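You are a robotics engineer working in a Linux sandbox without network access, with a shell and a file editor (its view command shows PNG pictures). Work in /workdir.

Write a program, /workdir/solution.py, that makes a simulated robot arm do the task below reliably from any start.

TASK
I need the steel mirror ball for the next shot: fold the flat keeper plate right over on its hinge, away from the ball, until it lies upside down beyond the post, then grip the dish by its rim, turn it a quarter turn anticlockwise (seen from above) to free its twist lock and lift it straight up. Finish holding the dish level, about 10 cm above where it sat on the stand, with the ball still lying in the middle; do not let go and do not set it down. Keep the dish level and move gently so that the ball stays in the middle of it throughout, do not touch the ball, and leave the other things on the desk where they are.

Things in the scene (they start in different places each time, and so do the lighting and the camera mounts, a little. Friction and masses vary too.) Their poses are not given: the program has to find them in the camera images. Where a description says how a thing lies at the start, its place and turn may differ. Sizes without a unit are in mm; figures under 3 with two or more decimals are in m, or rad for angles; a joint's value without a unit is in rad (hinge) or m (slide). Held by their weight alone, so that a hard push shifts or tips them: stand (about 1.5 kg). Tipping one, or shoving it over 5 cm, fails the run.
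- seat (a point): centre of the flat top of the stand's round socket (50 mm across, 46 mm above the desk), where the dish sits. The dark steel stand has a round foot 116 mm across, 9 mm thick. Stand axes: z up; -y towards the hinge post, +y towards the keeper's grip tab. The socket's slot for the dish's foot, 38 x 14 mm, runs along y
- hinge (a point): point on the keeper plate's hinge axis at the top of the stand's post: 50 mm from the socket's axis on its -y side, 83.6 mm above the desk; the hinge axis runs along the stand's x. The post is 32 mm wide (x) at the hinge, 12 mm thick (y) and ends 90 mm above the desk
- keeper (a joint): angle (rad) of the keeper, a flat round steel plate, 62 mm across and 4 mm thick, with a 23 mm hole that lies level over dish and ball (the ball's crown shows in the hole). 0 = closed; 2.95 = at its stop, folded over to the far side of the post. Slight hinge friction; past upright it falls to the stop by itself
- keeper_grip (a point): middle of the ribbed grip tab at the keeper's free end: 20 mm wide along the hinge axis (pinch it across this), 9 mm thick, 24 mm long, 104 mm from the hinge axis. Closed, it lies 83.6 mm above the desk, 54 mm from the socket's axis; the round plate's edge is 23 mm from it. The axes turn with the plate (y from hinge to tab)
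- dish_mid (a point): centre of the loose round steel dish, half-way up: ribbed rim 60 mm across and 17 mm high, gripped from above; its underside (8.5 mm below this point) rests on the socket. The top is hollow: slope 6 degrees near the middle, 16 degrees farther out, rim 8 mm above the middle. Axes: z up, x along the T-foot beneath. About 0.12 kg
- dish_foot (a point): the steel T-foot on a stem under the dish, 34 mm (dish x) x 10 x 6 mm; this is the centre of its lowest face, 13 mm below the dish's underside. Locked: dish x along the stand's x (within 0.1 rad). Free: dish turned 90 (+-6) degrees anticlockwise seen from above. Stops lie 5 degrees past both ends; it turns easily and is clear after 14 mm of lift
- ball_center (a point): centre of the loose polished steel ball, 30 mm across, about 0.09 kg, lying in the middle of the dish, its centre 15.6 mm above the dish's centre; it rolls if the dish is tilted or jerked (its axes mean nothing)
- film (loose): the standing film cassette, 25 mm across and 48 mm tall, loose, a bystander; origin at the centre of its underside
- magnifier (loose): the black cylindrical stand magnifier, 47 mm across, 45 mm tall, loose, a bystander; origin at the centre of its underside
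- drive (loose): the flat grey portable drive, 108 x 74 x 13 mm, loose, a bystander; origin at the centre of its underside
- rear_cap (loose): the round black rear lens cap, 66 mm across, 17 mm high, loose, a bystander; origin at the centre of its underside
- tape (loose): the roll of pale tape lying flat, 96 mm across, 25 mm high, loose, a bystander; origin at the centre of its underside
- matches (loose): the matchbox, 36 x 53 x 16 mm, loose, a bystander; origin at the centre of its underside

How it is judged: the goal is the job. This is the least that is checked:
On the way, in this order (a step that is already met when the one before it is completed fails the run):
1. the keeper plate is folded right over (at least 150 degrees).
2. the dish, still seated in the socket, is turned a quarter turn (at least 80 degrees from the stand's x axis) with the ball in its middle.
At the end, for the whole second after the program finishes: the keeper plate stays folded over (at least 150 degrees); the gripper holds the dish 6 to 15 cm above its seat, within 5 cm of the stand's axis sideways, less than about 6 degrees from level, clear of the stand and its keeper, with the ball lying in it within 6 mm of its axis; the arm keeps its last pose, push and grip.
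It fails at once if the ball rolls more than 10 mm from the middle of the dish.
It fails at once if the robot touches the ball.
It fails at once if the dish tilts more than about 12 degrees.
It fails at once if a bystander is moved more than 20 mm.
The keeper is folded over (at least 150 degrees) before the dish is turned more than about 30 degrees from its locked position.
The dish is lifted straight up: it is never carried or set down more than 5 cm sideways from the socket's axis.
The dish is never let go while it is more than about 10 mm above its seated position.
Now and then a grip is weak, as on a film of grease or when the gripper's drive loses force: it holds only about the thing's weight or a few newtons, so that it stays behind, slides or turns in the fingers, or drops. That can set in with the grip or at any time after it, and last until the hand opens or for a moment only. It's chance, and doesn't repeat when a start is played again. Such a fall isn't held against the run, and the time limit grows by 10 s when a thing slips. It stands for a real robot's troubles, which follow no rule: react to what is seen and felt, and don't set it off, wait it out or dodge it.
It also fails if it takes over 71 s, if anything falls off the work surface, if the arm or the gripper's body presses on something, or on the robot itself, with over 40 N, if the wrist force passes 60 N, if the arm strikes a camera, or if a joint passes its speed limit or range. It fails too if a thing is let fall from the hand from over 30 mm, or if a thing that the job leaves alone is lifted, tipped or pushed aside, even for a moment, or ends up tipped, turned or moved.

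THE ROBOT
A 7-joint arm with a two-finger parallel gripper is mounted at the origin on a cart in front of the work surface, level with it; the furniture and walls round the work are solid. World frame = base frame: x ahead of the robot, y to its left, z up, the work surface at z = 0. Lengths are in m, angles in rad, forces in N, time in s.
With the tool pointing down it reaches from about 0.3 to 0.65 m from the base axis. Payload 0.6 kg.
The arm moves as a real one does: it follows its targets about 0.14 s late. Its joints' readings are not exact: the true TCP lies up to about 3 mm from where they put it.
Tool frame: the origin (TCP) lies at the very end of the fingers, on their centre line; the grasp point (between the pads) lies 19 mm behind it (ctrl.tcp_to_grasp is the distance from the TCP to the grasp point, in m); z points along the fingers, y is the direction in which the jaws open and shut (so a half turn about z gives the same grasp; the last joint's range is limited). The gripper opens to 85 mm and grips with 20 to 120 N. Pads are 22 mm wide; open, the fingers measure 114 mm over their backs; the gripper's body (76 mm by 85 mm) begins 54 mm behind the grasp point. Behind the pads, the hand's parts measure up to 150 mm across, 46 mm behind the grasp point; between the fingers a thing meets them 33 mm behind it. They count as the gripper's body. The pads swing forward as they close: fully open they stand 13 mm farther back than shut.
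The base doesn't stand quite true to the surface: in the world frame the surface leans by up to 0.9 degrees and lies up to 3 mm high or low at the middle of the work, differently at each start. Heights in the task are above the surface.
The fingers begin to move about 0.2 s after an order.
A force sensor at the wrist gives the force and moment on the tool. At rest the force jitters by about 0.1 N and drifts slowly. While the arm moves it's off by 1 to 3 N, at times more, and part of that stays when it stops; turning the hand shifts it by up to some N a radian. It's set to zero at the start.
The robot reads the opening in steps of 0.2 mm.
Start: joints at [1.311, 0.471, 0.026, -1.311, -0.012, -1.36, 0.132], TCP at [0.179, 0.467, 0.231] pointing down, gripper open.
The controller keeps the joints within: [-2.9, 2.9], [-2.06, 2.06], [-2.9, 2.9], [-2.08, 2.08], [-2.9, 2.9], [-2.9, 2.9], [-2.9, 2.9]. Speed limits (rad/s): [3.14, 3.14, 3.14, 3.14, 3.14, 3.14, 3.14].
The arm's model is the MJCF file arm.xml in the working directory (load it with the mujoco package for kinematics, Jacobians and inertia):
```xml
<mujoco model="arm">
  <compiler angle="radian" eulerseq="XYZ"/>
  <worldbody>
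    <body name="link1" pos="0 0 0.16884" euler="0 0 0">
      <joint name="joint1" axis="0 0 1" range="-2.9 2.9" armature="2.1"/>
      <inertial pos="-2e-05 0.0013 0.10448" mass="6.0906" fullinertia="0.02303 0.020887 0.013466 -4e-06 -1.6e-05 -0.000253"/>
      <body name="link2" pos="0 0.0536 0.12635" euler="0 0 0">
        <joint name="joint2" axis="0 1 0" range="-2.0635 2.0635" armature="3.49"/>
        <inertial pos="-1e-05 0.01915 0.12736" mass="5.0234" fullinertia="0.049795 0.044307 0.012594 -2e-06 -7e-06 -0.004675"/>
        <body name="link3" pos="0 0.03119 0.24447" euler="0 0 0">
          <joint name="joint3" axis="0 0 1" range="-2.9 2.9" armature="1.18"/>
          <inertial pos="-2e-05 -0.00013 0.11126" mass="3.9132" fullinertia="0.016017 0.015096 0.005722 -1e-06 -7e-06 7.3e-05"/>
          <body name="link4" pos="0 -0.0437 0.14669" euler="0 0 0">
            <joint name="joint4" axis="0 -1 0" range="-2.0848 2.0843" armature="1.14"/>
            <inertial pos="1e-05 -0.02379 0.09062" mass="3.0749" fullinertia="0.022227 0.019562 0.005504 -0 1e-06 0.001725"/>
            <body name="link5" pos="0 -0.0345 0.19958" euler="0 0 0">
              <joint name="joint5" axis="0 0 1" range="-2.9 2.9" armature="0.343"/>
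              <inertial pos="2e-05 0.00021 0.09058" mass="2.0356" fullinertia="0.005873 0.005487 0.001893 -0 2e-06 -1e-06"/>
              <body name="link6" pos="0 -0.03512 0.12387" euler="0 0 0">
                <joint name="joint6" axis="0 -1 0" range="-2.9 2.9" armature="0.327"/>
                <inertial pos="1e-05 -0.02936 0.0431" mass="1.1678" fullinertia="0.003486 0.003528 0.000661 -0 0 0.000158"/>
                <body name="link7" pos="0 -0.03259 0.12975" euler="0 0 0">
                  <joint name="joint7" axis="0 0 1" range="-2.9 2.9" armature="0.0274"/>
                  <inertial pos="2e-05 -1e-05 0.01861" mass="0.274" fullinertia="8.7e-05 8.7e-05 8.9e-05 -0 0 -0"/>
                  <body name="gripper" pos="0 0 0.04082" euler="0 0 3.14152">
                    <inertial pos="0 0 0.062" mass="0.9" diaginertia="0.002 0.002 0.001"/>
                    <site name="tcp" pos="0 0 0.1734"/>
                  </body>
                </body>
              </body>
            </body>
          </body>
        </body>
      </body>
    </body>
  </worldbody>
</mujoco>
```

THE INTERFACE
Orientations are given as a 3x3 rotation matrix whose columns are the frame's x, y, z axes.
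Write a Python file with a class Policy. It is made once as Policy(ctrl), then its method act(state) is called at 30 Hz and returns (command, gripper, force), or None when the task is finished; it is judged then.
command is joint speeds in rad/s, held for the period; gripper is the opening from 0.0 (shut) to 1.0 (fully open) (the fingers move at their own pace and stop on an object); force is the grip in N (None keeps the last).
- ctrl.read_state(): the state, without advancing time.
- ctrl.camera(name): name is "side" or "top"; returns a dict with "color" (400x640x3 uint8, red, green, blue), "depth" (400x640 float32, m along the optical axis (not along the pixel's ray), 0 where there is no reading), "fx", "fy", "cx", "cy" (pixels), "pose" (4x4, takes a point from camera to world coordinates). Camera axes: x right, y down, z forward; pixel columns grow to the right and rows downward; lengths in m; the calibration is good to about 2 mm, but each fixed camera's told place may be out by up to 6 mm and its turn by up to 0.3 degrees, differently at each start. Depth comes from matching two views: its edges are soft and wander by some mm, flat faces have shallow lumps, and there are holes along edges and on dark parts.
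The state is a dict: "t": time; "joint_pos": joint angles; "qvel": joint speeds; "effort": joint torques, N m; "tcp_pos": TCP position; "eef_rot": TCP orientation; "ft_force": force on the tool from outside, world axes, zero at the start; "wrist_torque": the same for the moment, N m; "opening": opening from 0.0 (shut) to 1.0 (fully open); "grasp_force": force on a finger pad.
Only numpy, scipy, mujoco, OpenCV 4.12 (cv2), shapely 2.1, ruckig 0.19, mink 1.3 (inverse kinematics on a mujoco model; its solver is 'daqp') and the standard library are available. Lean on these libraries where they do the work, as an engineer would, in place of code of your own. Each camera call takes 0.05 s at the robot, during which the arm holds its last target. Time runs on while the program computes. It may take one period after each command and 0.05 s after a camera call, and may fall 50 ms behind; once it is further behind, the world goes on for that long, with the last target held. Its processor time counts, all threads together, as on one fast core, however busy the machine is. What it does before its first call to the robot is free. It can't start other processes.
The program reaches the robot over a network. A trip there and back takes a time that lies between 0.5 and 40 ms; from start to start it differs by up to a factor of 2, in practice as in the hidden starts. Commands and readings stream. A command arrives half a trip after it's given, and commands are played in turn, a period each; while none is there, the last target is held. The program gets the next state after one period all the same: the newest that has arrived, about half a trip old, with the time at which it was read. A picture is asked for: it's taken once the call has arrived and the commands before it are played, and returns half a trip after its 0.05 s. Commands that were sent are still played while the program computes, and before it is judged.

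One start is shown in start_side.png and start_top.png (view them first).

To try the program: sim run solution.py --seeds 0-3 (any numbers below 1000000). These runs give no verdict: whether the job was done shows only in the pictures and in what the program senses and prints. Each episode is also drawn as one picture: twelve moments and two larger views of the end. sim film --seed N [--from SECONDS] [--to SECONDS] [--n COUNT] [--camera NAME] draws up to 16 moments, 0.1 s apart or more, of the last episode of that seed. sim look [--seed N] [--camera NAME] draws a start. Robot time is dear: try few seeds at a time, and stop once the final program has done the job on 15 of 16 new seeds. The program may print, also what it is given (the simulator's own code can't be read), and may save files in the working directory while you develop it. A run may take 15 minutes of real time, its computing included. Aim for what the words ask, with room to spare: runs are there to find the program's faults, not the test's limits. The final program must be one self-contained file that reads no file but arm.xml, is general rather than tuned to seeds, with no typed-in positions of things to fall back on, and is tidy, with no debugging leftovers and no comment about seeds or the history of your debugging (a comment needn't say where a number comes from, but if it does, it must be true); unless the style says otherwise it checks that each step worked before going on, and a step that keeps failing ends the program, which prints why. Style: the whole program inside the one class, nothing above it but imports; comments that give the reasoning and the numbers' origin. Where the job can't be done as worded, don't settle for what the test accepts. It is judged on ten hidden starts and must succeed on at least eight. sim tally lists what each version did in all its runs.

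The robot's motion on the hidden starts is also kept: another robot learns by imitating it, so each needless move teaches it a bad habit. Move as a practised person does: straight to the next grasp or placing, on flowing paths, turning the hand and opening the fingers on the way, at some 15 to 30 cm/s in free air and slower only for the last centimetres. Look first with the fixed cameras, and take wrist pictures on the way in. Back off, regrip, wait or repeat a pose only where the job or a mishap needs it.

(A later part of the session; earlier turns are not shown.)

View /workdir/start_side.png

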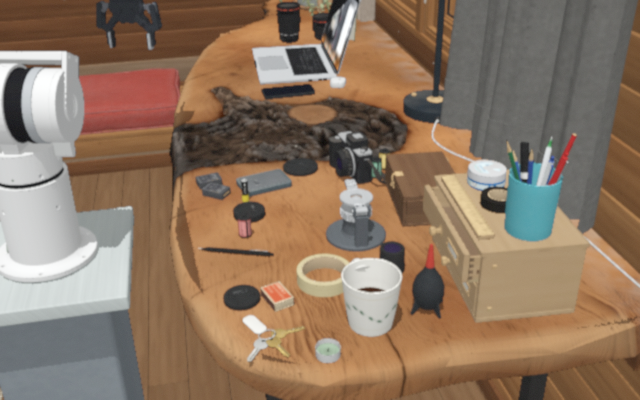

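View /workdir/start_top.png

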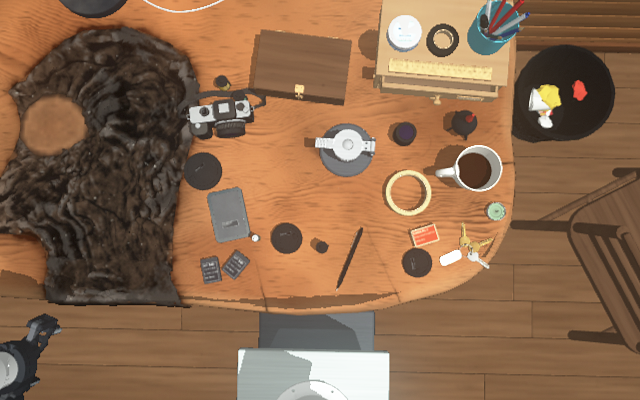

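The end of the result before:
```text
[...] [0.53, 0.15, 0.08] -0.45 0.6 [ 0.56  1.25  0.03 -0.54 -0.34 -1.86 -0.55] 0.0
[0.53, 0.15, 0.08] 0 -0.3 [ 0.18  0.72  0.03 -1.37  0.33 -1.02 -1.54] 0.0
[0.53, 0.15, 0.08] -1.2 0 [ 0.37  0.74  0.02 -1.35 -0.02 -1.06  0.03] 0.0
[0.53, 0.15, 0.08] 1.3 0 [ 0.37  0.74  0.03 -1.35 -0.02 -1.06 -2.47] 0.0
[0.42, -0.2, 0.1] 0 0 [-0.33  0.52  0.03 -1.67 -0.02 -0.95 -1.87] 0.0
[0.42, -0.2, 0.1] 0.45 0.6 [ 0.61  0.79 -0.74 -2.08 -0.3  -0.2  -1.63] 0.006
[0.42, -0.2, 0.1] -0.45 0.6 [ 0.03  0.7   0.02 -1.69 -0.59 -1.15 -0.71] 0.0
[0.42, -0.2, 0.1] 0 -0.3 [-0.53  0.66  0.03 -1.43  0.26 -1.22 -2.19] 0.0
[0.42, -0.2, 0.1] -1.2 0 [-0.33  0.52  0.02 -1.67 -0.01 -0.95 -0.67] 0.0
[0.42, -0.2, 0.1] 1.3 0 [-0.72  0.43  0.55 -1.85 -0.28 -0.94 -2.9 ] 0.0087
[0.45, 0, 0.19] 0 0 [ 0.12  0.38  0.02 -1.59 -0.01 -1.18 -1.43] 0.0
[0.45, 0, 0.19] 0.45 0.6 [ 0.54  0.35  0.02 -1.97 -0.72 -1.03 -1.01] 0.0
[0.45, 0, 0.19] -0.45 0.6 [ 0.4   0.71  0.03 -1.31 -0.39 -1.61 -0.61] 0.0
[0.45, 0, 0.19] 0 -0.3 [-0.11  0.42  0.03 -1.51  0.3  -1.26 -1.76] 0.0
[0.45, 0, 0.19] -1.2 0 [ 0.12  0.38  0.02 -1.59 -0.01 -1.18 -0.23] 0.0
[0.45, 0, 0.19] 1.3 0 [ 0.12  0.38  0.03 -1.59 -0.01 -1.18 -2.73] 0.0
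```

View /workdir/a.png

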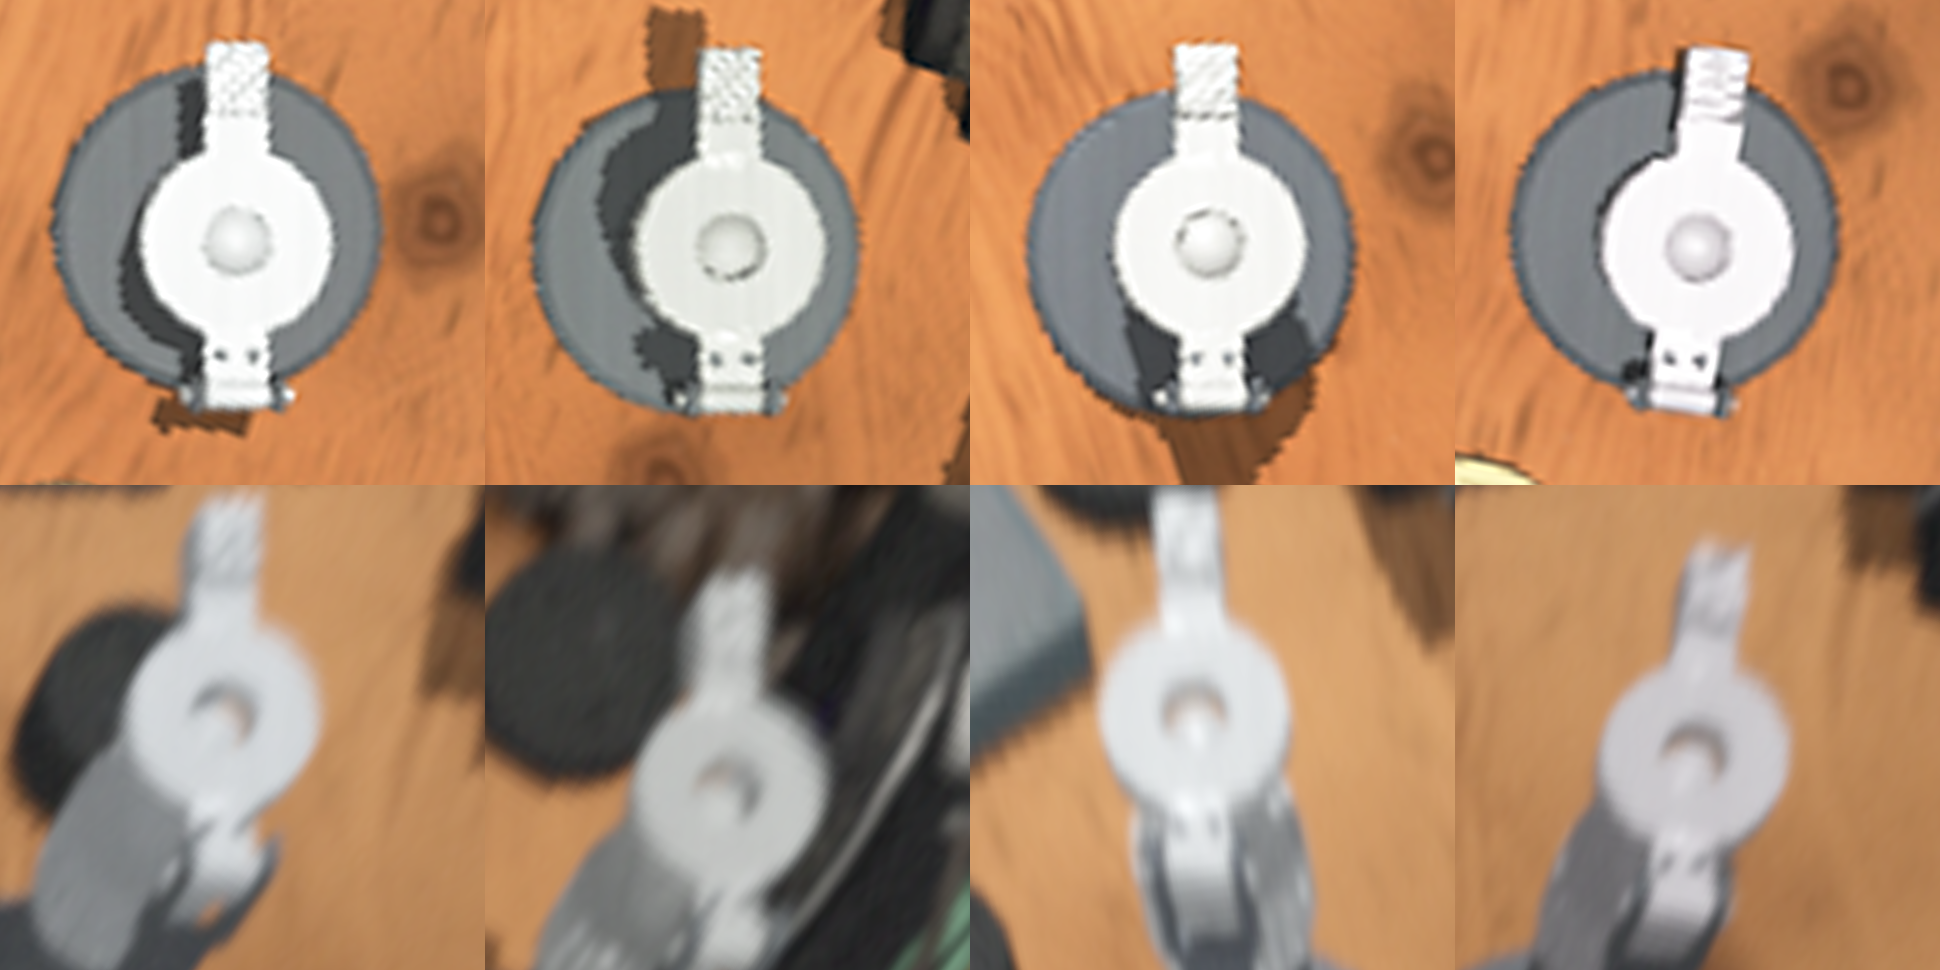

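```bash
cd /workdir; cat > x1.py <<'E'
import cv2, mink, mujoco, numpy as np, pickle, os
from scipy import ndimage, optimize
from scipy.spatial.transform import Rotation
class Policy:
    DT=1/30
    DOWN=np.array([[0,1,0],[1,0,0],[0,0,-1.]])
    def __init__(self,ctrl):
        self.ctrl=ctrl
        cv2.setNumThreads(1)
        m=mujoco.MjModel.from_xml_path('arm.xml')
        self.cf=mink.Configuration(m)
        self.T=mink.FrameTask('tcp','site',1,.3);self.P=mink.PostureTask(m,cost=np.array([0,0,.02,0,0,0,0])+1e-4)
        self.P.set_target(np.zeros(7))
        self.log=[];self.pics={};self.tag=''
        self.grip=1.;self.force=20
        self.job=self.run()
    def act(self,st):
        self.st=st
        r=next(self.job,None)
        if r is None:
            pickle.dump((self.log,self.pics,self.c,self.yaw),open('data/x%d.pkl'%len([f for f in os.listdir('data') if f[0]=='x']),'wb'))
        else: self.log.append(dict(st,pos=self.pos.copy(),rot=self.rot.copy(),q=self.cf.q.copy(),g=self.grip,tag=self.tag))
        return r
    def snap(self,k): self.pics[k]=({n:self.ctrl.camera(n) for n in('top','side')},self.ctrl.read_state())
    @staticmethod
    def turn(ax,a): return Rotation.from_euler(ax,a).as_matrix()
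    @staticmethod
    def proj(c,P):
        L=(P-c['pose'][:3,3])@c['pose'][:3,:3]
        return L[...,:2]/L[...,2:]*[c['fx'],c['fy']]+[c['cx'],c['cy']]
    def find(self,c):
        v,u=np.mgrid[:400,:640];d=c['depth'];R=c['pose'][2]
        z=((u-c['cx'])/c['fx']*R[0]+(v-c['cy'])/c['fy']*R[1]+R[2])*d+R[3]
        s=.004
        X,Y=np.meshgrid(np.arange(.2,.75,s),np.arange(-.4,.4,s),indexing='ij')
        uv=self.proj(c,np.stack([X,Y,X*0+.0856],-1)).astype('f4')
        H=cv2.remap(((abs(z-.0856)<.025)&(d>0)).astype('f4'),uv,None,cv2.INTER_LINEAR)
        x,y=np.meshgrid(*[np.arange(-20,21)*s]*2,indexing='ij')
        best=(-1,)
        for a in np.radians(np.arange(0,360,10)):
            lx=x*np.cos(a)+y*np.sin(a);ly=-x*np.sin(a)+y*np.cos(a)
            T=((np.hypot(x,y)<.031)|((abs(lx)<.009)&(ly>-.05)&(ly<.066))|((abs(lx)<.016)&(abs(ly+.05)<.006))).astype('f4')
            r=cv2.matchTemplate(H,T,cv2.TM_CCOEFF_NORMED);k=np.unravel_index(r.argmax(),r.shape)
            if r[k]>best[0]:best=(r[k],X[k[0]+20,0],Y[0,k[1]+20],a)
        p=np.array(best[1:])
        a=np.radians(np.r_[-60:61:6,120:241:6]);N=[np.c_[np.cos(a),np.sin(a),0*a]];P=[N[0]*.031+[0,0,.0856]]
        for sg in(-1,1):
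            for y in np.r_[-44:-32:3,34:65:3]*1e-3: P.append([[sg*.01,y,.0856+.0025*(y>.042)]]);N.append([[sg,0,0]])
        for x in(-.006,-.002,.002,.006):P.append([[x,.066,.0881]]);N.append([[0,1,0]])
        P=np.vstack(P);N=np.vstack(N);im=c['color'].min(2).astype('f4')
        for reach in(.008,.004,.003):
            t=np.linspace(-reach,reach,33)
            R=self.turn('z',p[2]);W=P@R.T+[*p[:2],0];M=N@R.T
            uv=self.proj(c,W[:,None]+t[:,None]*M[:,None]).astype('f4')
            pr=cv2.remap(im,uv,None,cv2.INTER_LINEAR)
            g=np.maximum(pr[:,:-1]-pr[:,1:],0)**2+1e-9
            off=g@(t[1:]+t[:-1])/2/g.sum(1)
            J=np.c_[M[:,:2],P[:,0]*N[:,1]-P[:,1]*N[:,0]]
            p+=optimize.least_squares(lambda x:J@x-off,np.zeros(3),lambda x:J,loss='soft_l1',f_scale=.0007).x
        print(best,p,off.std())
        return np.array([*p[:2],0]),p[2]
    def step(self,pos,rot):
        self.pos,self.rot=pos,rot
        q=self.cf.q.copy()
        self.T.set_target(mink.SE3.from_rotation_and_translation(mink.SO3.from_matrix(rot),pos))
        for i in range(2): self.cf.integrate_inplace(mink.solve_ik(self.cf,[self.T,self.P],1,'daqp',damping=1e-6),1)
        return (self.cf.q-q)/self.DT,self.grip,self.force
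    def ticks(self,T):
        n=max(1,round(T/self.DT));s=np.arange(1,n+1)/n
        return s**3*(10-15*s+6*s*s)
    def move(self,pts,rot,T):
        pts=[self.pos,*pts];r0=self.rot;w=Rotation.from_matrix(rot@r0.T).as_rotvec()
        for s in self.ticks(T):
            p=np.array(pts)
            while len(p)>1:p=p[:-1]*(1-s)+p[1:]*s
            yield self.step(p[0],Rotation.from_rotvec(w*s).as_matrix()@r0)
    def wait(self,T):
        for _ in self.ticks(T): yield self.step(self.pos,self.rot)
    def run(self):
        st=self.st;self.cf.update(st['joint_pos']);self.pos=st['tcp_pos'];self.rot=st['eef_rot'];self.P.set_target(st['joint_pos'])
        self.snap('start')
        self.c,self.yaw=c,yaw=self.find(self.pics['start'][0]['top']);S=self.turn('z',yaw)
        def tab(a,tilt,back=0):
            R=S@self.turn('x',-tilt)@self.DOWN
            return c+S@[0,-.05+.104*np.cos(a),.0836+.104*np.sin(a)]+R[:,2]*(.011-back),R
        t0=np.radians(35)
        p,R=tab(0,t0,.04);self.grip=.6;self.tag='approach'
        yield from self.move([p+[0,.05,.12],p],R,2.6)
        yield from self.wait(.4);self.snap('hover')
        p,R=tab(0,t0)
        yield from self.move([p],R,.8)
        yield from self.wait(.3);self.snap('at')
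        self.tag='pinch';f0=self.st['ft_force'];off=np.zeros(3)
        def adm(dirs,gain,dead):
            f=self.st['ft_force']-f0;d=np.zeros(3)
            for u in dirs:
                x=f@u;d+=u*np.clip(np.sign(x)*max(abs(x)-dead,0)*gain,-.015,.015)*self.DT
            return d
        for i in range(75):
            self.grip=max(self.grip-.02/.085*self.DT*(1 if self.grip<.45 else 4),0.)
            off+=adm([S[:,0]],.002,.5)
            yield self.step(p+off,R)
        self.snap('pinched');print(off,self.st['opening'])
        self.tag='fold'
        for s in self.ticks(5):
            a=2.85*s
            p,R=tab(a,t0-s*np.radians(45))
            off+=adm([S[:,0],S@[0,np.cos(a),np.sin(a)]],.001,1.5)
            yield self.step(p+off,R)
        yield from self.wait(.4);self.snap('folded');print(off)
        self.tag='release';self.grip=.6
        yield from self.wait(.8)
        yield from self.move([self.pos+[0,0,.08],c+[0,0,.2],c+[0,0,.12]],S@self.turn('z',-np.pi/4)@self.DOWN,2)
        self.grip=1
        yield from self.wait(.6);self.snap('over')
E
sim run x1.py --seeds 0-0; ls pics
```

```text
seed 0: ran (17.33 s)
  peaks (forces smoothed over 0.04 s; joint_speed as a share of its limit): {'wrist_N': 5.17, 'joint_speed': 0.37}
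  printed:
    (np.float32(0.94885033), np.float64(0.5120000000000002), np.float64(-0.0399999999999997), np.float64(0.3490658503988659)) [ 0.50991642 -0.04059177  0.34840832] 0.00039536670824177027
    [-0.002153   -0.00078203  0.        ] 0.22803278688524586
    [-0.00094387 -0.00464571  0.00133774]
seed 0 drawn, picture: /workdir/pics/film_9_0.png
1 run
film_9_0.png
```

```bash
cd /workdir; python -c "import matplotlib" ; cat > pl.py <<'E'
import pickle,sys,numpy as np,cv2
log,pics,c,yaw=pickle.load(open(sys.argv[1],'rb'))
S=np.array([[np.cos(yaw),-np.sin(yaw),0],[np.sin(yaw),np.cos(yaw),0],[0,0,1]])
np.set_printoptions(precision=2,suppress=True,linewidth=200)
st=int(sys.argv[2]);tags=sys.argv[3:]
for l in log[::st]:
    if tags and l['tag'] not in tags: continue
    e=l['eef_rot'][:,1]@S;r=l['rot'][:,1]@S
    print('%.2f %-8s'%(l['t'],l['tag']),'cmd',((l['pos']-c)@S*1e3).round(1),'err',((l['tcp_pos']-l['pos'])@S*1e3).round(1),'F',(l['ft_force']@S).round(1),'M',l['wrist_torque']@S,'g %.1f %.1f gf %.1f'%(l['g']*85,l['opening']*85,l['grasp_force']),'yaw %.1f %.1f'%(np.degrees(np.arctan2(r[1],r[0])),np.degrees(np.arctan2(e[1],e[0]))))
def proj(c,P):
    L=(P-c['pose'][:3,3])@c['pose'][:3,:3]
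    return L[...,:2]/L[...,2:]*[c['fx'],c['fy']]+[c['cx'],c['cy']]
cols=[]
for k,(cs,s) in pics.items():
    if k=='start':continue
    col=[]
    for n,cam in cs.items():
        u,v=proj(cam,s['tcp_pos']);u0,v0=int(u)-55,int(v)-62
        im=cv2.resize(np.pad(cam['color'],((100,100),(100,100),(0,0)))[v0+100:v0+210,u0+100:u0+210],None,fx=4,fy=4,interpolation=cv2.INTER_CUBIC)
        cv2.circle(im,(int((u-u0+.5)*4),int((v-v0+.5)*4)),2,(0,255,0),-1);cv2.putText(im,k,(5,20),0,.7,(0,255,0),2)
        col.append(im)
    cols.append(np.vstack(col))
if cols:cv2.imwrite('a.png',np.hstack(cols)[...,::-1])
E
python pl.py data/x0.pkl 4
```

View /workdir/a.png

View /workdir/pics/film_9_0.png

```text
0.00 approach cmd [-138.9  591.   231. ] err [-0.  0.  0.] F [0. 0. 0.] M [-0. -0. -0.] g 51.0 85.0 gf 0.0 yaw -40.8 -40.8
0.24 approach cmd [-138.2  588.7  231. ] err [-0.8  2.3  0. ] F [-0.4  0.1 -0.2] M [0.01 0.   0.  ] g 51.0 85.0 gf 0.0 yaw -40.7 -40.8
0.38 approach cmd [-135.   578.9  230.9] err [-3.5 11.7  0.6] F [-0.6  1.3  0.8] M [0.06 0.   0.  ] g 51.0 77.3 gf 0.0 yaw -40.3 -40.7
0.51 approach cmd [-128.1  557.9  230.6] err [-7.5 24.5  0.7] F [-0.7  1.6 -0.3] M [0.06 0.02 0.01] g 51.0 58.8 gf 0.0 yaw -39.4 -40.3
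0.64 approach cmd [-117.2  524.5  229.9] err [-12.   38.8   1.2] F [-0.1  2.5  0.2] M [0.06 0.02 0.  ] g 51.0 50.9 gf 0.0 yaw -38.0 -39.6
0.78 approach cmd [-102.7  479.5  228.3] err [-16.3  53.7   2.4] F [-2.3  2.   1.2] M [ 0.1   0.03 -0.01] g 51.0 50.9 gf 0.0 yaw -35.9 -38.3
0.91 approach cmd [-85.6 425.5 225.4] err [-19.4  65.5   4.3] F [-1.3 -0.1 -1.9] M [ 0.11  0.02 -0.  ] g 51.0 50.9 gf 0.0 yaw -33.2 -36.3
1.04 approach cmd [-67.3 366.5 220.6] err [-20.7  72.6   6.8] F [0.7 1.5 0.7] M [ 0.13 -0.01  0.  ] g 51.0 50.9 gf 0.0 yaw -29.9 -33.9
1.18 approach cmd [-49.4 306.7 213.5] err [-20.9  74.    9.8] F [-0.5 -1.  -0.1] M [ 0.15 -0.04 -0.  ] g 51.0 50.9 gf 0.0 yaw -26.3 -30.9
1.31 approach cmd [-33.3 250.2 203.9] err [-18.9  70.6  13.9] F [-3.   2.  -1.4] M [ 0.18 -0.04  0.  ] g 51.0 50.9 gf 0.0 yaw -22.4 -27.4
1.44 approach cmd [-19.9 200.2 192.1] err [-16.   62.8  16.7] F [-0.7 -2.3 -0.7] M [ 0.2  -0.05  0.  ] g 51.0 50.9 gf 0.0 yaw -18.4 -23.7
1.57 approach cmd [-10.  158.9 178.4] err [-12.3  52.2  19. ] F [-1.2  0.6 -0.8] M [ 0.23 -0.04  0.  ] g 51.0 50.9 gf 0.0 yaw -14.5 -19.8
1.71 approach cmd [ -3.4 127.1 163.7] err [-8.4 40.4 20.4] F [ 0.8 -0.1 -1.2] M [ 0.29 -0.05  0.01] g 51.0 50.9 gf 0.0 yaw -10.9 -15.9
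1.84 approach cmd [  0.2 104.2 149. ] err [-4.7 28.9 20.5] F [-0.3 -0.6 -1.3] M [ 0.35 -0.03 -0.01] g 51.0 50.9 gf 0.0 yaw -7.7 -12.2
1.98 approach cmd [  1.6  89.  135.5] err [-1.8 19.  19.3] F [-1.2 -1.3 -1. ] M [ 0.39 -0.02 -0.01] g 51.0 50.9 gf 0.0 yaw -5.0 -8.9
2.11 approach cmd [  1.6  79.7 124.2] err [ 0.2 11.3 16.8] F [-0.8  0.1 -1. ] M [ 0.46 -0.02 -0.01] g 51.0 50.9 gf 0.0 yaw -2.9 -5.9
2.24 approach cmd [  1.   74.5 115.7] err [ 1.2  6.  13.3] F [-1.  -0.9 -1. ] M [ 0.48  0.01 -0.02] g 51.0 50.9 gf 0.0 yaw -1.4 -3.6
2.38 approach cmd [  0.4  71.9 110.4] err [1.5 2.6 9.4] F [-2.3 -0.1 -1.5] M [ 0.51  0.04 -0.03] g 51.0 50.9 gf 0.0 yaw -0.5 -1.9
2.51 approach cmd [  0.1  70.9 107.9] err [1.1 0.2 5.4] F [-2.1 -0.6 -2.1] M [ 0.52  0.03 -0.03] g 51.0 50.9 gf 0.0 yaw -0.1 -0.9
2.64 approach cmd [  0.   70.6 107.4] err [ 0.5 -0.9  2.3] F [-1.1 -0.2 -1.5] M [ 0.52  0.02 -0.01] g 51.0 50.9 gf 0.0 yaw -0.0 -0.3
2.77 approach cmd [  0.   70.6 107.4] err [ 0.4 -1.1  1.1] F [-1.2 -0.1 -1.8] M [ 0.53  0.03 -0.03] g 51.0 50.9 gf 0.0 yaw 0.0 -0.1
2.91 approach cmd [  0.   70.6 107.4] err [ 0.4 -1.   0.9] F [-1.3 -0.4 -1.2] M [ 0.52  0.04 -0.03] g 51.0 50.9 gf 0.0 yaw 0.0 -0.0
3.04 approach cmd [  0.   70.6 107.4] err [ 0.3 -1.   0.8] F [-1.2 -0.  -1.2] M [ 0.53  0.01 -0.02] g 51.0 50.9 gf 0.0 yaw 0.0 -0.0
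3.27 approach cmd [  0.   70.3 106.8] err [ 0.1 -0.7  1.2] F [-1.  -0.2 -1.3] M [ 0.52  0.02 -0.02] g 51.0 50.9 gf 0.0 yaw 0.0 -0.0
3.41 approach cmd [ -0.   67.1 102.4] err [0.3 2.4 5.3] F [-1.7 -0.1 -0.9] M [ 0.52  0.03 -0.02] g 51.0 50.9 gf 0.0 yaw 0.0 0.0
3.54 approach cmd [ 0.  60.9 93.5] err [ 0.8  6.7 10.8] F [-1.  0. -2.] M [ 0.53  0.03 -0.01] g 51.0 50.9 gf 0.0 yaw 0.0 0.1
3.67 approach cmd [ 0.  54.  83.6] err [ 0.4  7.8 12.6] F [-2.3  0.2 -1. ] M [ 0.53  0.04 -0.02] g 51.0 50.9 gf 0.0 yaw 0.0 0.0
3.81 approach cmd [-0.  49.2 76.7] err [-0.2  5.2  9.5] F [-1.  -0.7 -1.8] M [ 0.52  0.03 -0.02] g 51.0 50.9 gf 0.0 yaw 0.0 -0.0
3.94 approach cmd [-0.  47.7 74.6] err [-0.5  1.   3.9] F [-1.6  0.4 -2.3] M [ 0.53  0.04 -0.04] g 51.0 50.9 gf 0.0 yaw 0.0 -0.1
4.08 approach cmd [ 0.  47.7 74.6] err [-0.3 -1.1  0.9] F [-1.2 -0.1 -1.1] M [ 0.53  0.03 -0.03] g 51.0 50.9 gf 0.0 yaw 0.0 -0.1
4.21 approach cmd [ 0.  47.7 74.6] err [ 0.3 -1.   0.8] F [-1.   0.2 -1.1] M [ 0.55  0.01 -0.02] g 51.0 50.9 gf 0.0 yaw 0.0 -0.0
4.45 pinch    cmd [ 0.  47.7 74.6] err [ 0.1 -1.1  0.7] F [-1.1  0.1 -1.6] M [ 0.54  0.03 -0.03] g 45.7 50.9 gf 0.0 yaw 0.0 -0.0
4.58 pinch    cmd [ 0.  47.7 74.6] err [ 0.1 -1.1  0.7] F [-1.1  0.1 -1.4] M [ 0.52  0.03 -0.02] g 37.0 50.9 gf 0.0 yaw 0.0 -0.0
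4.72 pinch    cmd [ 0.  47.7 74.6] err [ 0.1 -1.1  0.7] F [-1.2  0.1 -1.3] M [ 0.53  0.02 -0.02] g 34.3 43.5 gf 0.0 yaw 0.0 -0.0
4.85 pinch    cmd [ 0.  47.7 74.6] err [ 0.1 -1.1  0.7] F [-1.3 -0.1 -1.4] M [ 0.54  0.03 -0.02] g 31.7 36.4 gf 0.0 yaw 0.0 -0.0
4.98 pinch    cmd [ 0.  47.7 74.6] err [ 0.  -1.2  0.7] F [-1.2  0.  -1.4] M [ 0.53  0.02 -0.03] g 29.0 33.7 gf 0.0 yaw 0.0 -0.0
5.12 pinch    cmd [ 0.  47.7 74.6] err [ 0.1 -1.2  0.7] F [-1.4  0.  -1.4] M [ 0.53  0.03 -0.03] g 26.3 31.1 gf 0.0 yaw 0.0 -0.0
5.25 pinch    cmd [-0.  47.7 74.6] err [ 0.  -1.2  0.6] F [-1.7 -0.3 -1.2] M [ 0.52  0.03 -0.02] g 23.7 28.3 gf 0.0 yaw 0.0 -0.0
5.38 pinch    cmd [-0.3 47.7 74.6] err [-0.4 -1.3  0.5] F [-3.5  1.6  0.6] M [ 0.56  0.41 -0.28] g 21.0 25.8 gf 1.1 yaw 0.0 -0.0
5.52 pinch    cmd [-0.9 47.7 74.6] err [-0.3 -1.4  0.4] F [-4.1  1.   1. ] M [ 0.5   0.45 -0.35] g 18.3 23.0 gf 1.2 yaw 0.0 -0.1
5.65 pinch    cmd [-1.6 47.7 74.6] err [-0.1 -1.6  0.1] F [-4.2  1.1  1.4] M [ 0.39  0.49 -0.38] g 15.7 20.4 gf 1.4 yaw 0.0 -0.1
5.78 pinch    cmd [-2.1 47.7 74.6] err [ 0.3 -1.5  0.2] F [-3.2  0.6  1.4] M [ 0.37  0.46 -0.49] g 13.0 19.4 gf 19.5 yaw 0.0 -0.1
5.92 pinch    cmd [-2.3 47.7 74.6] err [ 0.3 -1.5  0.3] F [-1.5 -0.9 -1. ] M [ 0.4   0.23 -0.26] g 10.3 19.4 gf 19.5 yaw 0.0 -0.0
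6.05 pinch    cmd [-2.3 47.7 74.6] err [ 0.2 -1.5  0.4] F [-1.2 -1.  -1.7] M [ 0.43  0.13 -0.14] g 7.7 19.4 gf 19.5 yaw 0.0 -0.0
6.18 pinch    cmd [-2.3 47.7 74.6] err [ 0.2 -1.5  0.5] F [-1.  -1.1 -1.9] M [ 0.45  0.11 -0.13] g 5.0 19.4 gf 19.5 yaw 0.0 -0.0
6.32 pinch    cmd [-2.3 47.7 74.6] err [ 0.2 -1.5  0.6] F [-0.9 -1.2 -2.1] M [ 0.45  0.11 -0.11] g 2.3 19.4 gf 19.5 yaw 0.0 -0.0
6.45 pinch    cmd [-2.3 47.7 74.6] err [ 0.2 -1.5  0.6] F [-0.8 -1.3 -2.1] M [ 0.41  0.08 -0.09] g 0.0 19.4 gf 19.5 yaw 0.0 -0.0
6.58 pinch    cmd [-2.3 47.7 74.6] err [ 0.1 -1.5  0.6] F [-0.7 -1.9 -2.1] M [ 0.35  0.09 -0.08] g 0.0 19.4 gf 19.5 yaw 0.0 -0.0
6.72 pinch    cmd [-2.3 47.7 74.6] err [ 0.1 -1.4  0.6] F [-0.9 -2.3 -2.2] M [ 0.29  0.08 -0.07] g 0.0 19.4 gf 19.5 yaw 0.0 -0.0
6.85 pinch    cmd [-2.3 47.7 74.6] err [ 0.1 -1.4  0.6] F [-0.7 -2.6 -2.2] M [ 0.25  0.09 -0.06] g 0.0 19.4 gf 19.5 yaw 0.0 -0.0
7.08 fold     cmd [-2.3 47.6 74.6] err [ 0.1 -1.2  0.6] F [-0.8 -2.9 -2.4] M [ 0.21  0.08 -0.03] g 0.0 19.4 gf 19.5 yaw 0.0 0.0
7.22 fold     cmd [-2.3 47.4 74.9] err [ 0.1 -1.   0.4] F [-1.  -2.9 -2.4] M [ 0.2   0.09 -0.02] g 0.0 19.4 gf 19.6 yaw 0.0 0.0
7.35 fold     cmd [-2.3 47.2 75.6] err [ 0.  -0.7 -0.2] F [-0.6 -3.4 -2.4] M [0.2  0.06 0.  ] g 0.0 19.4 gf 19.6 yaw 0.0 0.0
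7.48 fold     cmd [-2.3 46.9 77.1] err [-0.1 -0.3 -1.3] F [-0.  -3.2 -3.1] M [ 0.28 -0.05  0.09] g 0.0 19.4 gf 19.6 yaw 0.0 0.1
7.62 fold     cmd [-2.3 46.7 79.4] err [-0.2  0.1 -2.7] F [ 0.2 -2.5 -3.9] M [ 0.57 -0.1   0.17] g 0.0 19.4 gf 19.6 yaw 0.0 0.1
7.75 fold     cmd [-2.3 46.5 82.8] err [-0.2  0.3 -4.2] F [-0.8 -1.3 -4.6] M [ 0.89 -0.06  0.03] g 0.0 19.4 gf 19.7 yaw 0.0 0.0
7.88 fold     cmd [-2.3 46.2 87.3] err [-0.2  0.5 -5.5] F [-1.1  0.  -3.8] M [ 1.08  0.04 -0.1 ] g 0.0 19.4 gf 19.8 yaw 0.0 0.0
8.02 fold     cmd [-2.3 45.4 92.9] err [-0.2  0.8 -6.8] F [-2.2  0.2 -4.7] M [ 1.2   0.11 -0.16] g 0.0 19.4 gf 19.9 yaw 0.0 0.0
8.15 fold     cmd [-2.3 44.1 99.6] err [-0.2  1.4 -8. ] F [-3.2  0.9 -4.3] M [ 1.3   0.18 -0.22] g 0.0 19.4 gf 20.0 yaw 0.0 0.0
8.28 fold     cmd [ -2.3  42.  107.3] err [-0.2  2.2 -9.2] F [-1.6  1.4 -4.6] M [ 1.29  0.16 -0.18] g 0.0 19.4 gf 20.1 yaw 0.0 0.0
8.42 fold     cmd [ -2.3  38.9 115.9] err [ -0.2   3.4 -10.2] F [-2.3  1.  -3.9] M [ 1.23  0.1  -0.14] g 0.0 19.4 gf 20.1 yaw 0.0 0.0
8.55 fold     cmd [ -2.3  34.4 125.1] err [ -0.3   4.8 -10.9] F [-1.1  0.2 -4.8] M [ 1.16  0.01 -0.06] g 0.0 19.4 gf 20.0 yaw 0.0 0.0
8.68 fold     cmd [ -2.3  28.4 134.5] err [ -0.3   6.6 -11.3] F [-0.9 -0.4 -5.7] M [ 1.1  -0.07 -0.  ] g 0.0 19.4 gf 20.0 yaw 0.0 0.0
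8.82 fold     cmd [ -2.3  20.9 143.9] err [ -0.4   8.6 -11.3] F [-0.4  1.2 -5.9] M [ 1.12 -0.13  0.02] g 0.0 19.4 gf 20.0 yaw 0.0 0.0
8.95 fold     cmd [ -2.3  11.7 152.8] err [ -0.5  10.8 -10.8] F [-2.6  0.4 -5.3] M [ 1.09 -0.17  0.06] g 0.0 19.4 gf 19.9 yaw 0.0 0.0
9.08 fold     cmd [ -2.3   0.9 160.8] err [-0.6 12.9 -9.8] F [-1.7  1.1 -3.5] M [ 1.11 -0.22  0.08] g 0.0 19.4 gf 20.0 yaw 0.0 0.0
9.22 fold     cmd [ -2.3 -11.2 167.5] err [-0.7 14.9 -8.3] F [-1.3  1.3 -4.7] M [ 1.14 -0.23  0.06] g 0.0 19.4 gf 20.0 yaw 0.0 0.0
9.35 fold     cmd [ -2.3 -24.5 172.5] err [-0.8 16.7 -6.2] F [ 0.3  2.1 -3.9] M [ 1.11 -0.26  0.07] g 0.0 19.4 gf 20.1 yaw 0.0 0.0
9.48 fold     cmd [ -2.3 -38.6 175.4] err [-1.  17.6 -3.3] F [-0.3  1.9 -4. ] M [ 1.04 -0.34  0.09] g 0.0 19.4 gf 19.8 yaw 0.0 0.0
9.62 fold     cmd [ -2.3 -52.9 176.4] err [-1.1 18.3 -0.4] F [ 1.   2.3 -1.1] M [ 1.06 -0.19  0.03] g 0.0 19.4 gf 20.1 yaw 0.0 0.0
9.75 fold     cmd [ -2.3 -67.  175.3] err [-1.2 18.2  2.5] F [-1.8  2.6  0.3] M [ 1.   -0.07 -0.02] g 0.0 19.4 gf 20.4 yaw 0.0 -0.0
9.88 fold     cmd [ -2.3 -80.6 172.5] err [-1.3 17.3  5.1] F [-2.8  2.8  1.7] M [ 0.88  0.01 -0.04] g 0.0 19.4 gf 20.7 yaw 0.0 -0.0
10.02 fold     cmd [ -2.3 -93.2 167.8] err [-1.5 15.7  7.4] F [-2.1  4.   1.2] M [ 0.78 -0.01 -0.05] g 0.0 19.4 gf 20.9 yaw 0.0 -0.0
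10.15 fold     cmd [  -2.3 -104.6  161.9] err [-1.6 13.8  9.2] F [-1.3  3.2  2.5] M [ 0.64 -0.02 -0.07] g 0.0 19.4 gf 21.0 yaw 0.0 -0.1
10.28 fold     cmd [  -2.3 -114.6  155.2] err [-1.7 11.7 10.4] F [-2.6  1.   3.4] M [ 0.49 -0.03 -0.05] g 0.0 19.4 gf 21.0 yaw 0.0 -0.1
10.42 fold     cmd [  -2.3 -123.1  147.9] err [-1.8  9.6 11. ] F [-1.5  1.2  4.4] M [ 0.38 -0.05 -0.07] g 0.0 19.4 gf 20.9 yaw 0.0 -0.1
10.55 fold     cmd [  -2.3 -130.2  140.5] err [-1.9  7.6 11.1] F [-0.9 -0.1  4.4] M [ 0.28 -0.06 -0.07] g 0.0 19.4 gf 20.8 yaw 0.0 -0.1
10.68 fold     cmd [  -2.3 -136.   133.4] err [-2.   5.8 10.6] F [-0.5 -0.6  5. ] M [ 0.19 -0.09 -0.08] g 0.0 19.4 gf 20.7 yaw 0.0 -0.1
10.82 fold     cmd [  -2.3 -140.5  126.7] err [-2.   4.2  9.8] F [-2.4 -1.4  3.5] M [ 0.12 -0.02 -0.06] g 0.0 19.4 gf 20.6 yaw 0.0 -0.1
10.95 fold     cmd [  -2.3 -143.9  120.7] err [-2.   2.6  8.3] F [-1.2 -2.   3.3] M [-0.04  0.1  -0.03] g 0.0 19.4 gf 20.5 yaw 0.0 -0.1
11.08 fold     cmd [  -2.3 -146.5  115.7] err [-1.9  1.5  6.8] F [-2.6 -2.1  2.7] M [-0.13  0.18 -0.01] g 0.0 19.4 gf 20.4 yaw 0.0 -0.1
11.22 fold     cmd [  -2.4 -148.3  111.6] err [-1.6  0.7  5.5] F [-3.  -0.9  2.4] M [-0.17  0.23  0.01] g 0.0 19.4 gf 20.3 yaw 0.0 -0.1
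11.35 fold     cmd [  -2.4 -149.6  108.4] err [-1.4  0.2  4.2] F [-3.  -1.6  3.6] M [-0.19  0.23  0.03] g 0.0 19.4 gf 20.3 yaw 0.0 -0.1
11.48 fold     cmd [  -2.5 -150.6  106.3] err [-1.3 -0.1  3. ] F [-2.5 -1.7  2.4] M [-0.18  0.25  0.02] g 0.0 19.4 gf 20.2 yaw 0.0 -0.1
11.62 fold     cmd [  -2.5 -151.1  104.9] err [-1.2 -0.3  1.9] F [-2.8 -1.5  3.4] M [-0.11  0.24  0.03] g 0.0 19.4 gf 20.2 yaw 0.0 -0.1
11.75 fold     cmd [  -2.5 -151.5  104.2] err [-1.2 -0.4  1.1] F [-2.5 -1.7  3. ] M [-0.08  0.26  0.05] g 0.0 19.4 gf 20.2 yaw 0.0 -0.0
11.88 fold     cmd [  -2.5 -151.7  104. ] err [-1.  -0.5  0.4] F [-2.5 -1.   2.5] M [-0.01  0.28  0.06] g 0.0 19.4 gf 20.1 yaw 0.0 -0.0
12.02 fold     cmd [  -2.5 -151.7  104. ] err [-0.9 -0.6  0.1] F [-2.3 -0.6  2.2] M [0.05 0.27 0.07] g 0.0 19.4 gf 20.1 yaw 0.0 -0.0
12.15 fold     cmd [  -2.5 -151.7  104. ] err [-0.8 -0.6  0.1] F [-2.2 -0.1  2.3] M [0.13 0.28 0.08] g 0.0 19.4 gf 20.1 yaw 0.0 -0.0
12.28 fold     cmd [  -2.5 -151.7  104. ] err [-0.8 -0.6  0.1] F [-2.4  0.3  2.1] M [0.18 0.29 0.08] g 0.0 19.4 gf 20.1 yaw 0.0 -0.0
12.42 release  cmd [  -2.5 -151.7  104. ] err [-0.8 -0.6  0.1] F [-2.5  0.7  2. ] M [0.23 0.28 0.08] g 51.0 19.4 gf 20.0 yaw 0.0 -0.0
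12.66 release  cmd [  -2.5 -151.7  104. ] err [-0.8 -0.6  0.1] F [-2.1  0.9  2.2] M [0.29 0.29 0.08] g 51.0 19.4 gf 20.0 yaw 0.0 -0.0
12.79 release  cmd [  -2.5 -151.7  104. ] err [-0.5 -0.7 -0.1] F [-0.7  0.7 -0.1] M [-0.16  0.   -0.01] g 51.0 27.7 gf 0.0 yaw 0.0 -0.0
12.93 release  cmd [  -2.5 -151.7  104. ] err [-0.5 -0.8 -0. ] F [-1.   0.1  0.3] M [-0.16  0.03  0.01] g 51.0 47.5 gf 0.0 yaw 0.0 -0.0
13.06 release  cmd [  -2.5 -151.7  104. ] err [-0.5 -0.7 -0.1] F [-1.   0.2  0.2] M [-0.14  0.03  0.01] g 51.0 50.9 gf 0.0 yaw 0.0 -0.0
13.19 release  cmd [  -2.5 -151.7  104. ] err [-0.6 -0.8 -0.1] F [-0.9  0.3  0.3] M [-0.15  0.04  0.01] g 51.0 50.9 gf 0.0 yaw 0.0 -0.0
13.32 release  cmd [  -2.5 -151.7  104. ] err [-0.6 -0.9 -0.1] F [-1.3  0.   0.2] M [-0.15  0.05  0.01] g 51.0 50.9 gf 0.0 yaw -0.0 -0.0
13.46 release  cmd [  -2.5 -151.7  105.2] err [-0.7 -0.9 -1.3] F [-1.5  0.5  0.4] M [-0.15  0.04  0.01] g 51.0 50.9 gf 0.0 yaw -0.2 -0.0
13.59 release  cmd [  -2.5 -151.4  110.3] err [-0.9 -1.5 -6.1] F [-1.3  0.2 -0.4] M [-0.15  0.05  0.02] g 51.0 50.9 gf 0.0 yaw -1.2 -0.3
13.72 release  cmd [  -2.4 -149.5  120.2] err [ -1.1  -3.8 -11.7] F [-1.8  0.9 -0.5] M [-0.15  0.03 -0.  ] g 51.0 50.9 gf 0.0 yaw -3.2 -1.1
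13.86 release  cmd [  -2.3 -143.5  134.1] err [ -1.   -9.  -15.9] F [-2.   0.7  0.1] M [-0.16  0.05  0.  ] g 51.0 50.9 gf 0.0 yaw -6.4 -2.9
13.99 release  cmd [  -2.1 -130.5  149.4] err [ -1.3 -17.  -18.3] F [-2.1  0.6  1.8] M [-0.16  0.03  0.  ] g 51.0 50.9 gf 0.0 yaw -10.6 -5.8
14.12 release  cmd [  -1.8 -109.7  162.8] err [ -2.  -26.7 -16.1] F [-0.7  0.4  0.4] M [-0.14  0.04  0.01] g 51.0 50.9 gf 0.0 yaw -15.6 -9.8
14.26 release  cmd [ -1.4 -83.  171. ] err [ -1.8 -34.9  -9.6] F [-1.1 -0.9 -1.1] M [-0.12  0.05  0.01] g 51.0 50.9 gf 0.0 yaw -21.1 -14.6
14.39 release  cmd [ -0.9 -54.9 172.1] err [ -1.2 -37.6  -0.3] F [-0.5 -0.9  0.5] M [-0.1   0.05  0.01] g 51.0 50.9 gf 0.0 yaw -26.7 -19.9
14.53 release  cmd [ -0.5 -30.7 166.1] err [ -0.5 -33.7   9.4] F [0.4 0.9 1.5] M [-0.04  0.04  0.  ] g 51.0 50.9 gf 0.0 yaw -32.0 -25.4
14.66 release  cmd [ -0.2 -13.8 154.9] err [ -0.1 -25.1  16.8] F [-1.5  0.7  0.3] M [-0.01  0.01  0.  ] g 51.0 50.9 gf 0.0 yaw -36.6 -30.7
14.79 release  cmd [ -0.1  -4.5 141.8] err [  0.2 -15.2  19.9] F [-0.2  0.4  1. ] M [ 0.    0.02 -0.  ] g 51.0 50.9 gf 0.0 yaw -40.4 -35.5
14.93 release  cmd [ -0.   -0.9 130.4] err [ 0.2 -7.6 18.4] F [-0.5 -0.4 -1.3] M [ 0.03  0.01 -0.01] g 51.0 50.9 gf 0.0 yaw -42.9 -39.4
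15.06 release  cmd [ -0.   -0.1 123.1] err [ 0.5 -3.7 14.7] F [-0.4  0.6  0.7] M [ 0.01 -0.    0.  ] g 51.0 50.9 gf 0.0 yaw -44.4 -42.3
15.19 release  cmd [ -0.   -0.  120.3] err [ 0.3 -2.4  8.8] F [1.  0.3 0.5] M [ 0.01  0.   -0.  ] g 51.0 50.9 gf 0.0 yaw -44.9 -44.1
15.32 release  cmd [  0.   0. 120.] err [-0.2 -2.1  3.5] F [-0.5  0.5 -0.9] M [ 0.01 -0.    0.  ] g 85.0 50.9 gf 0.0 yaw -45.0 -44.9
15.46 release  cmd [  0.   0. 120.] err [-0.5 -2.2  1.6] F [ 0.1  0.3 -0.1] M [-0. -0.  0.] g 85.0 50.9 gf 0.0 yaw -45.0 -45.1
15.59 release  cmd [  0.   0. 120.] err [-0.6 -2.   1. ] F [-0.1 -0.4 -0.1] M [-0.01  0.   -0.  ] g 85.0 59.2 gf 0.0 yaw -45.0 -45.1
15.72 release  cmd [  0.   0. 120.] err [-0.5 -1.6  0.6] F [ 0.7 -0.  -0.1] M [-0.   -0.02 -0.01] g 85.0 77.7 gf 0.0 yaw -45.0 -45.1
15.86 release  cmd [  0.   0. 120.] err [-0.6 -1.5  0.4] F [ 0.3  0.2 -0.3] M [ 0.   -0.01 -0.  ] g 85.0 85.0 gf 0.0 yaw -45.0 -45.1
Traceback (most recent call last):
  File "<string>", line 1, in <module>
    import matplotlib
ModuleNotFoundError: No module named 'matplotlib'
```

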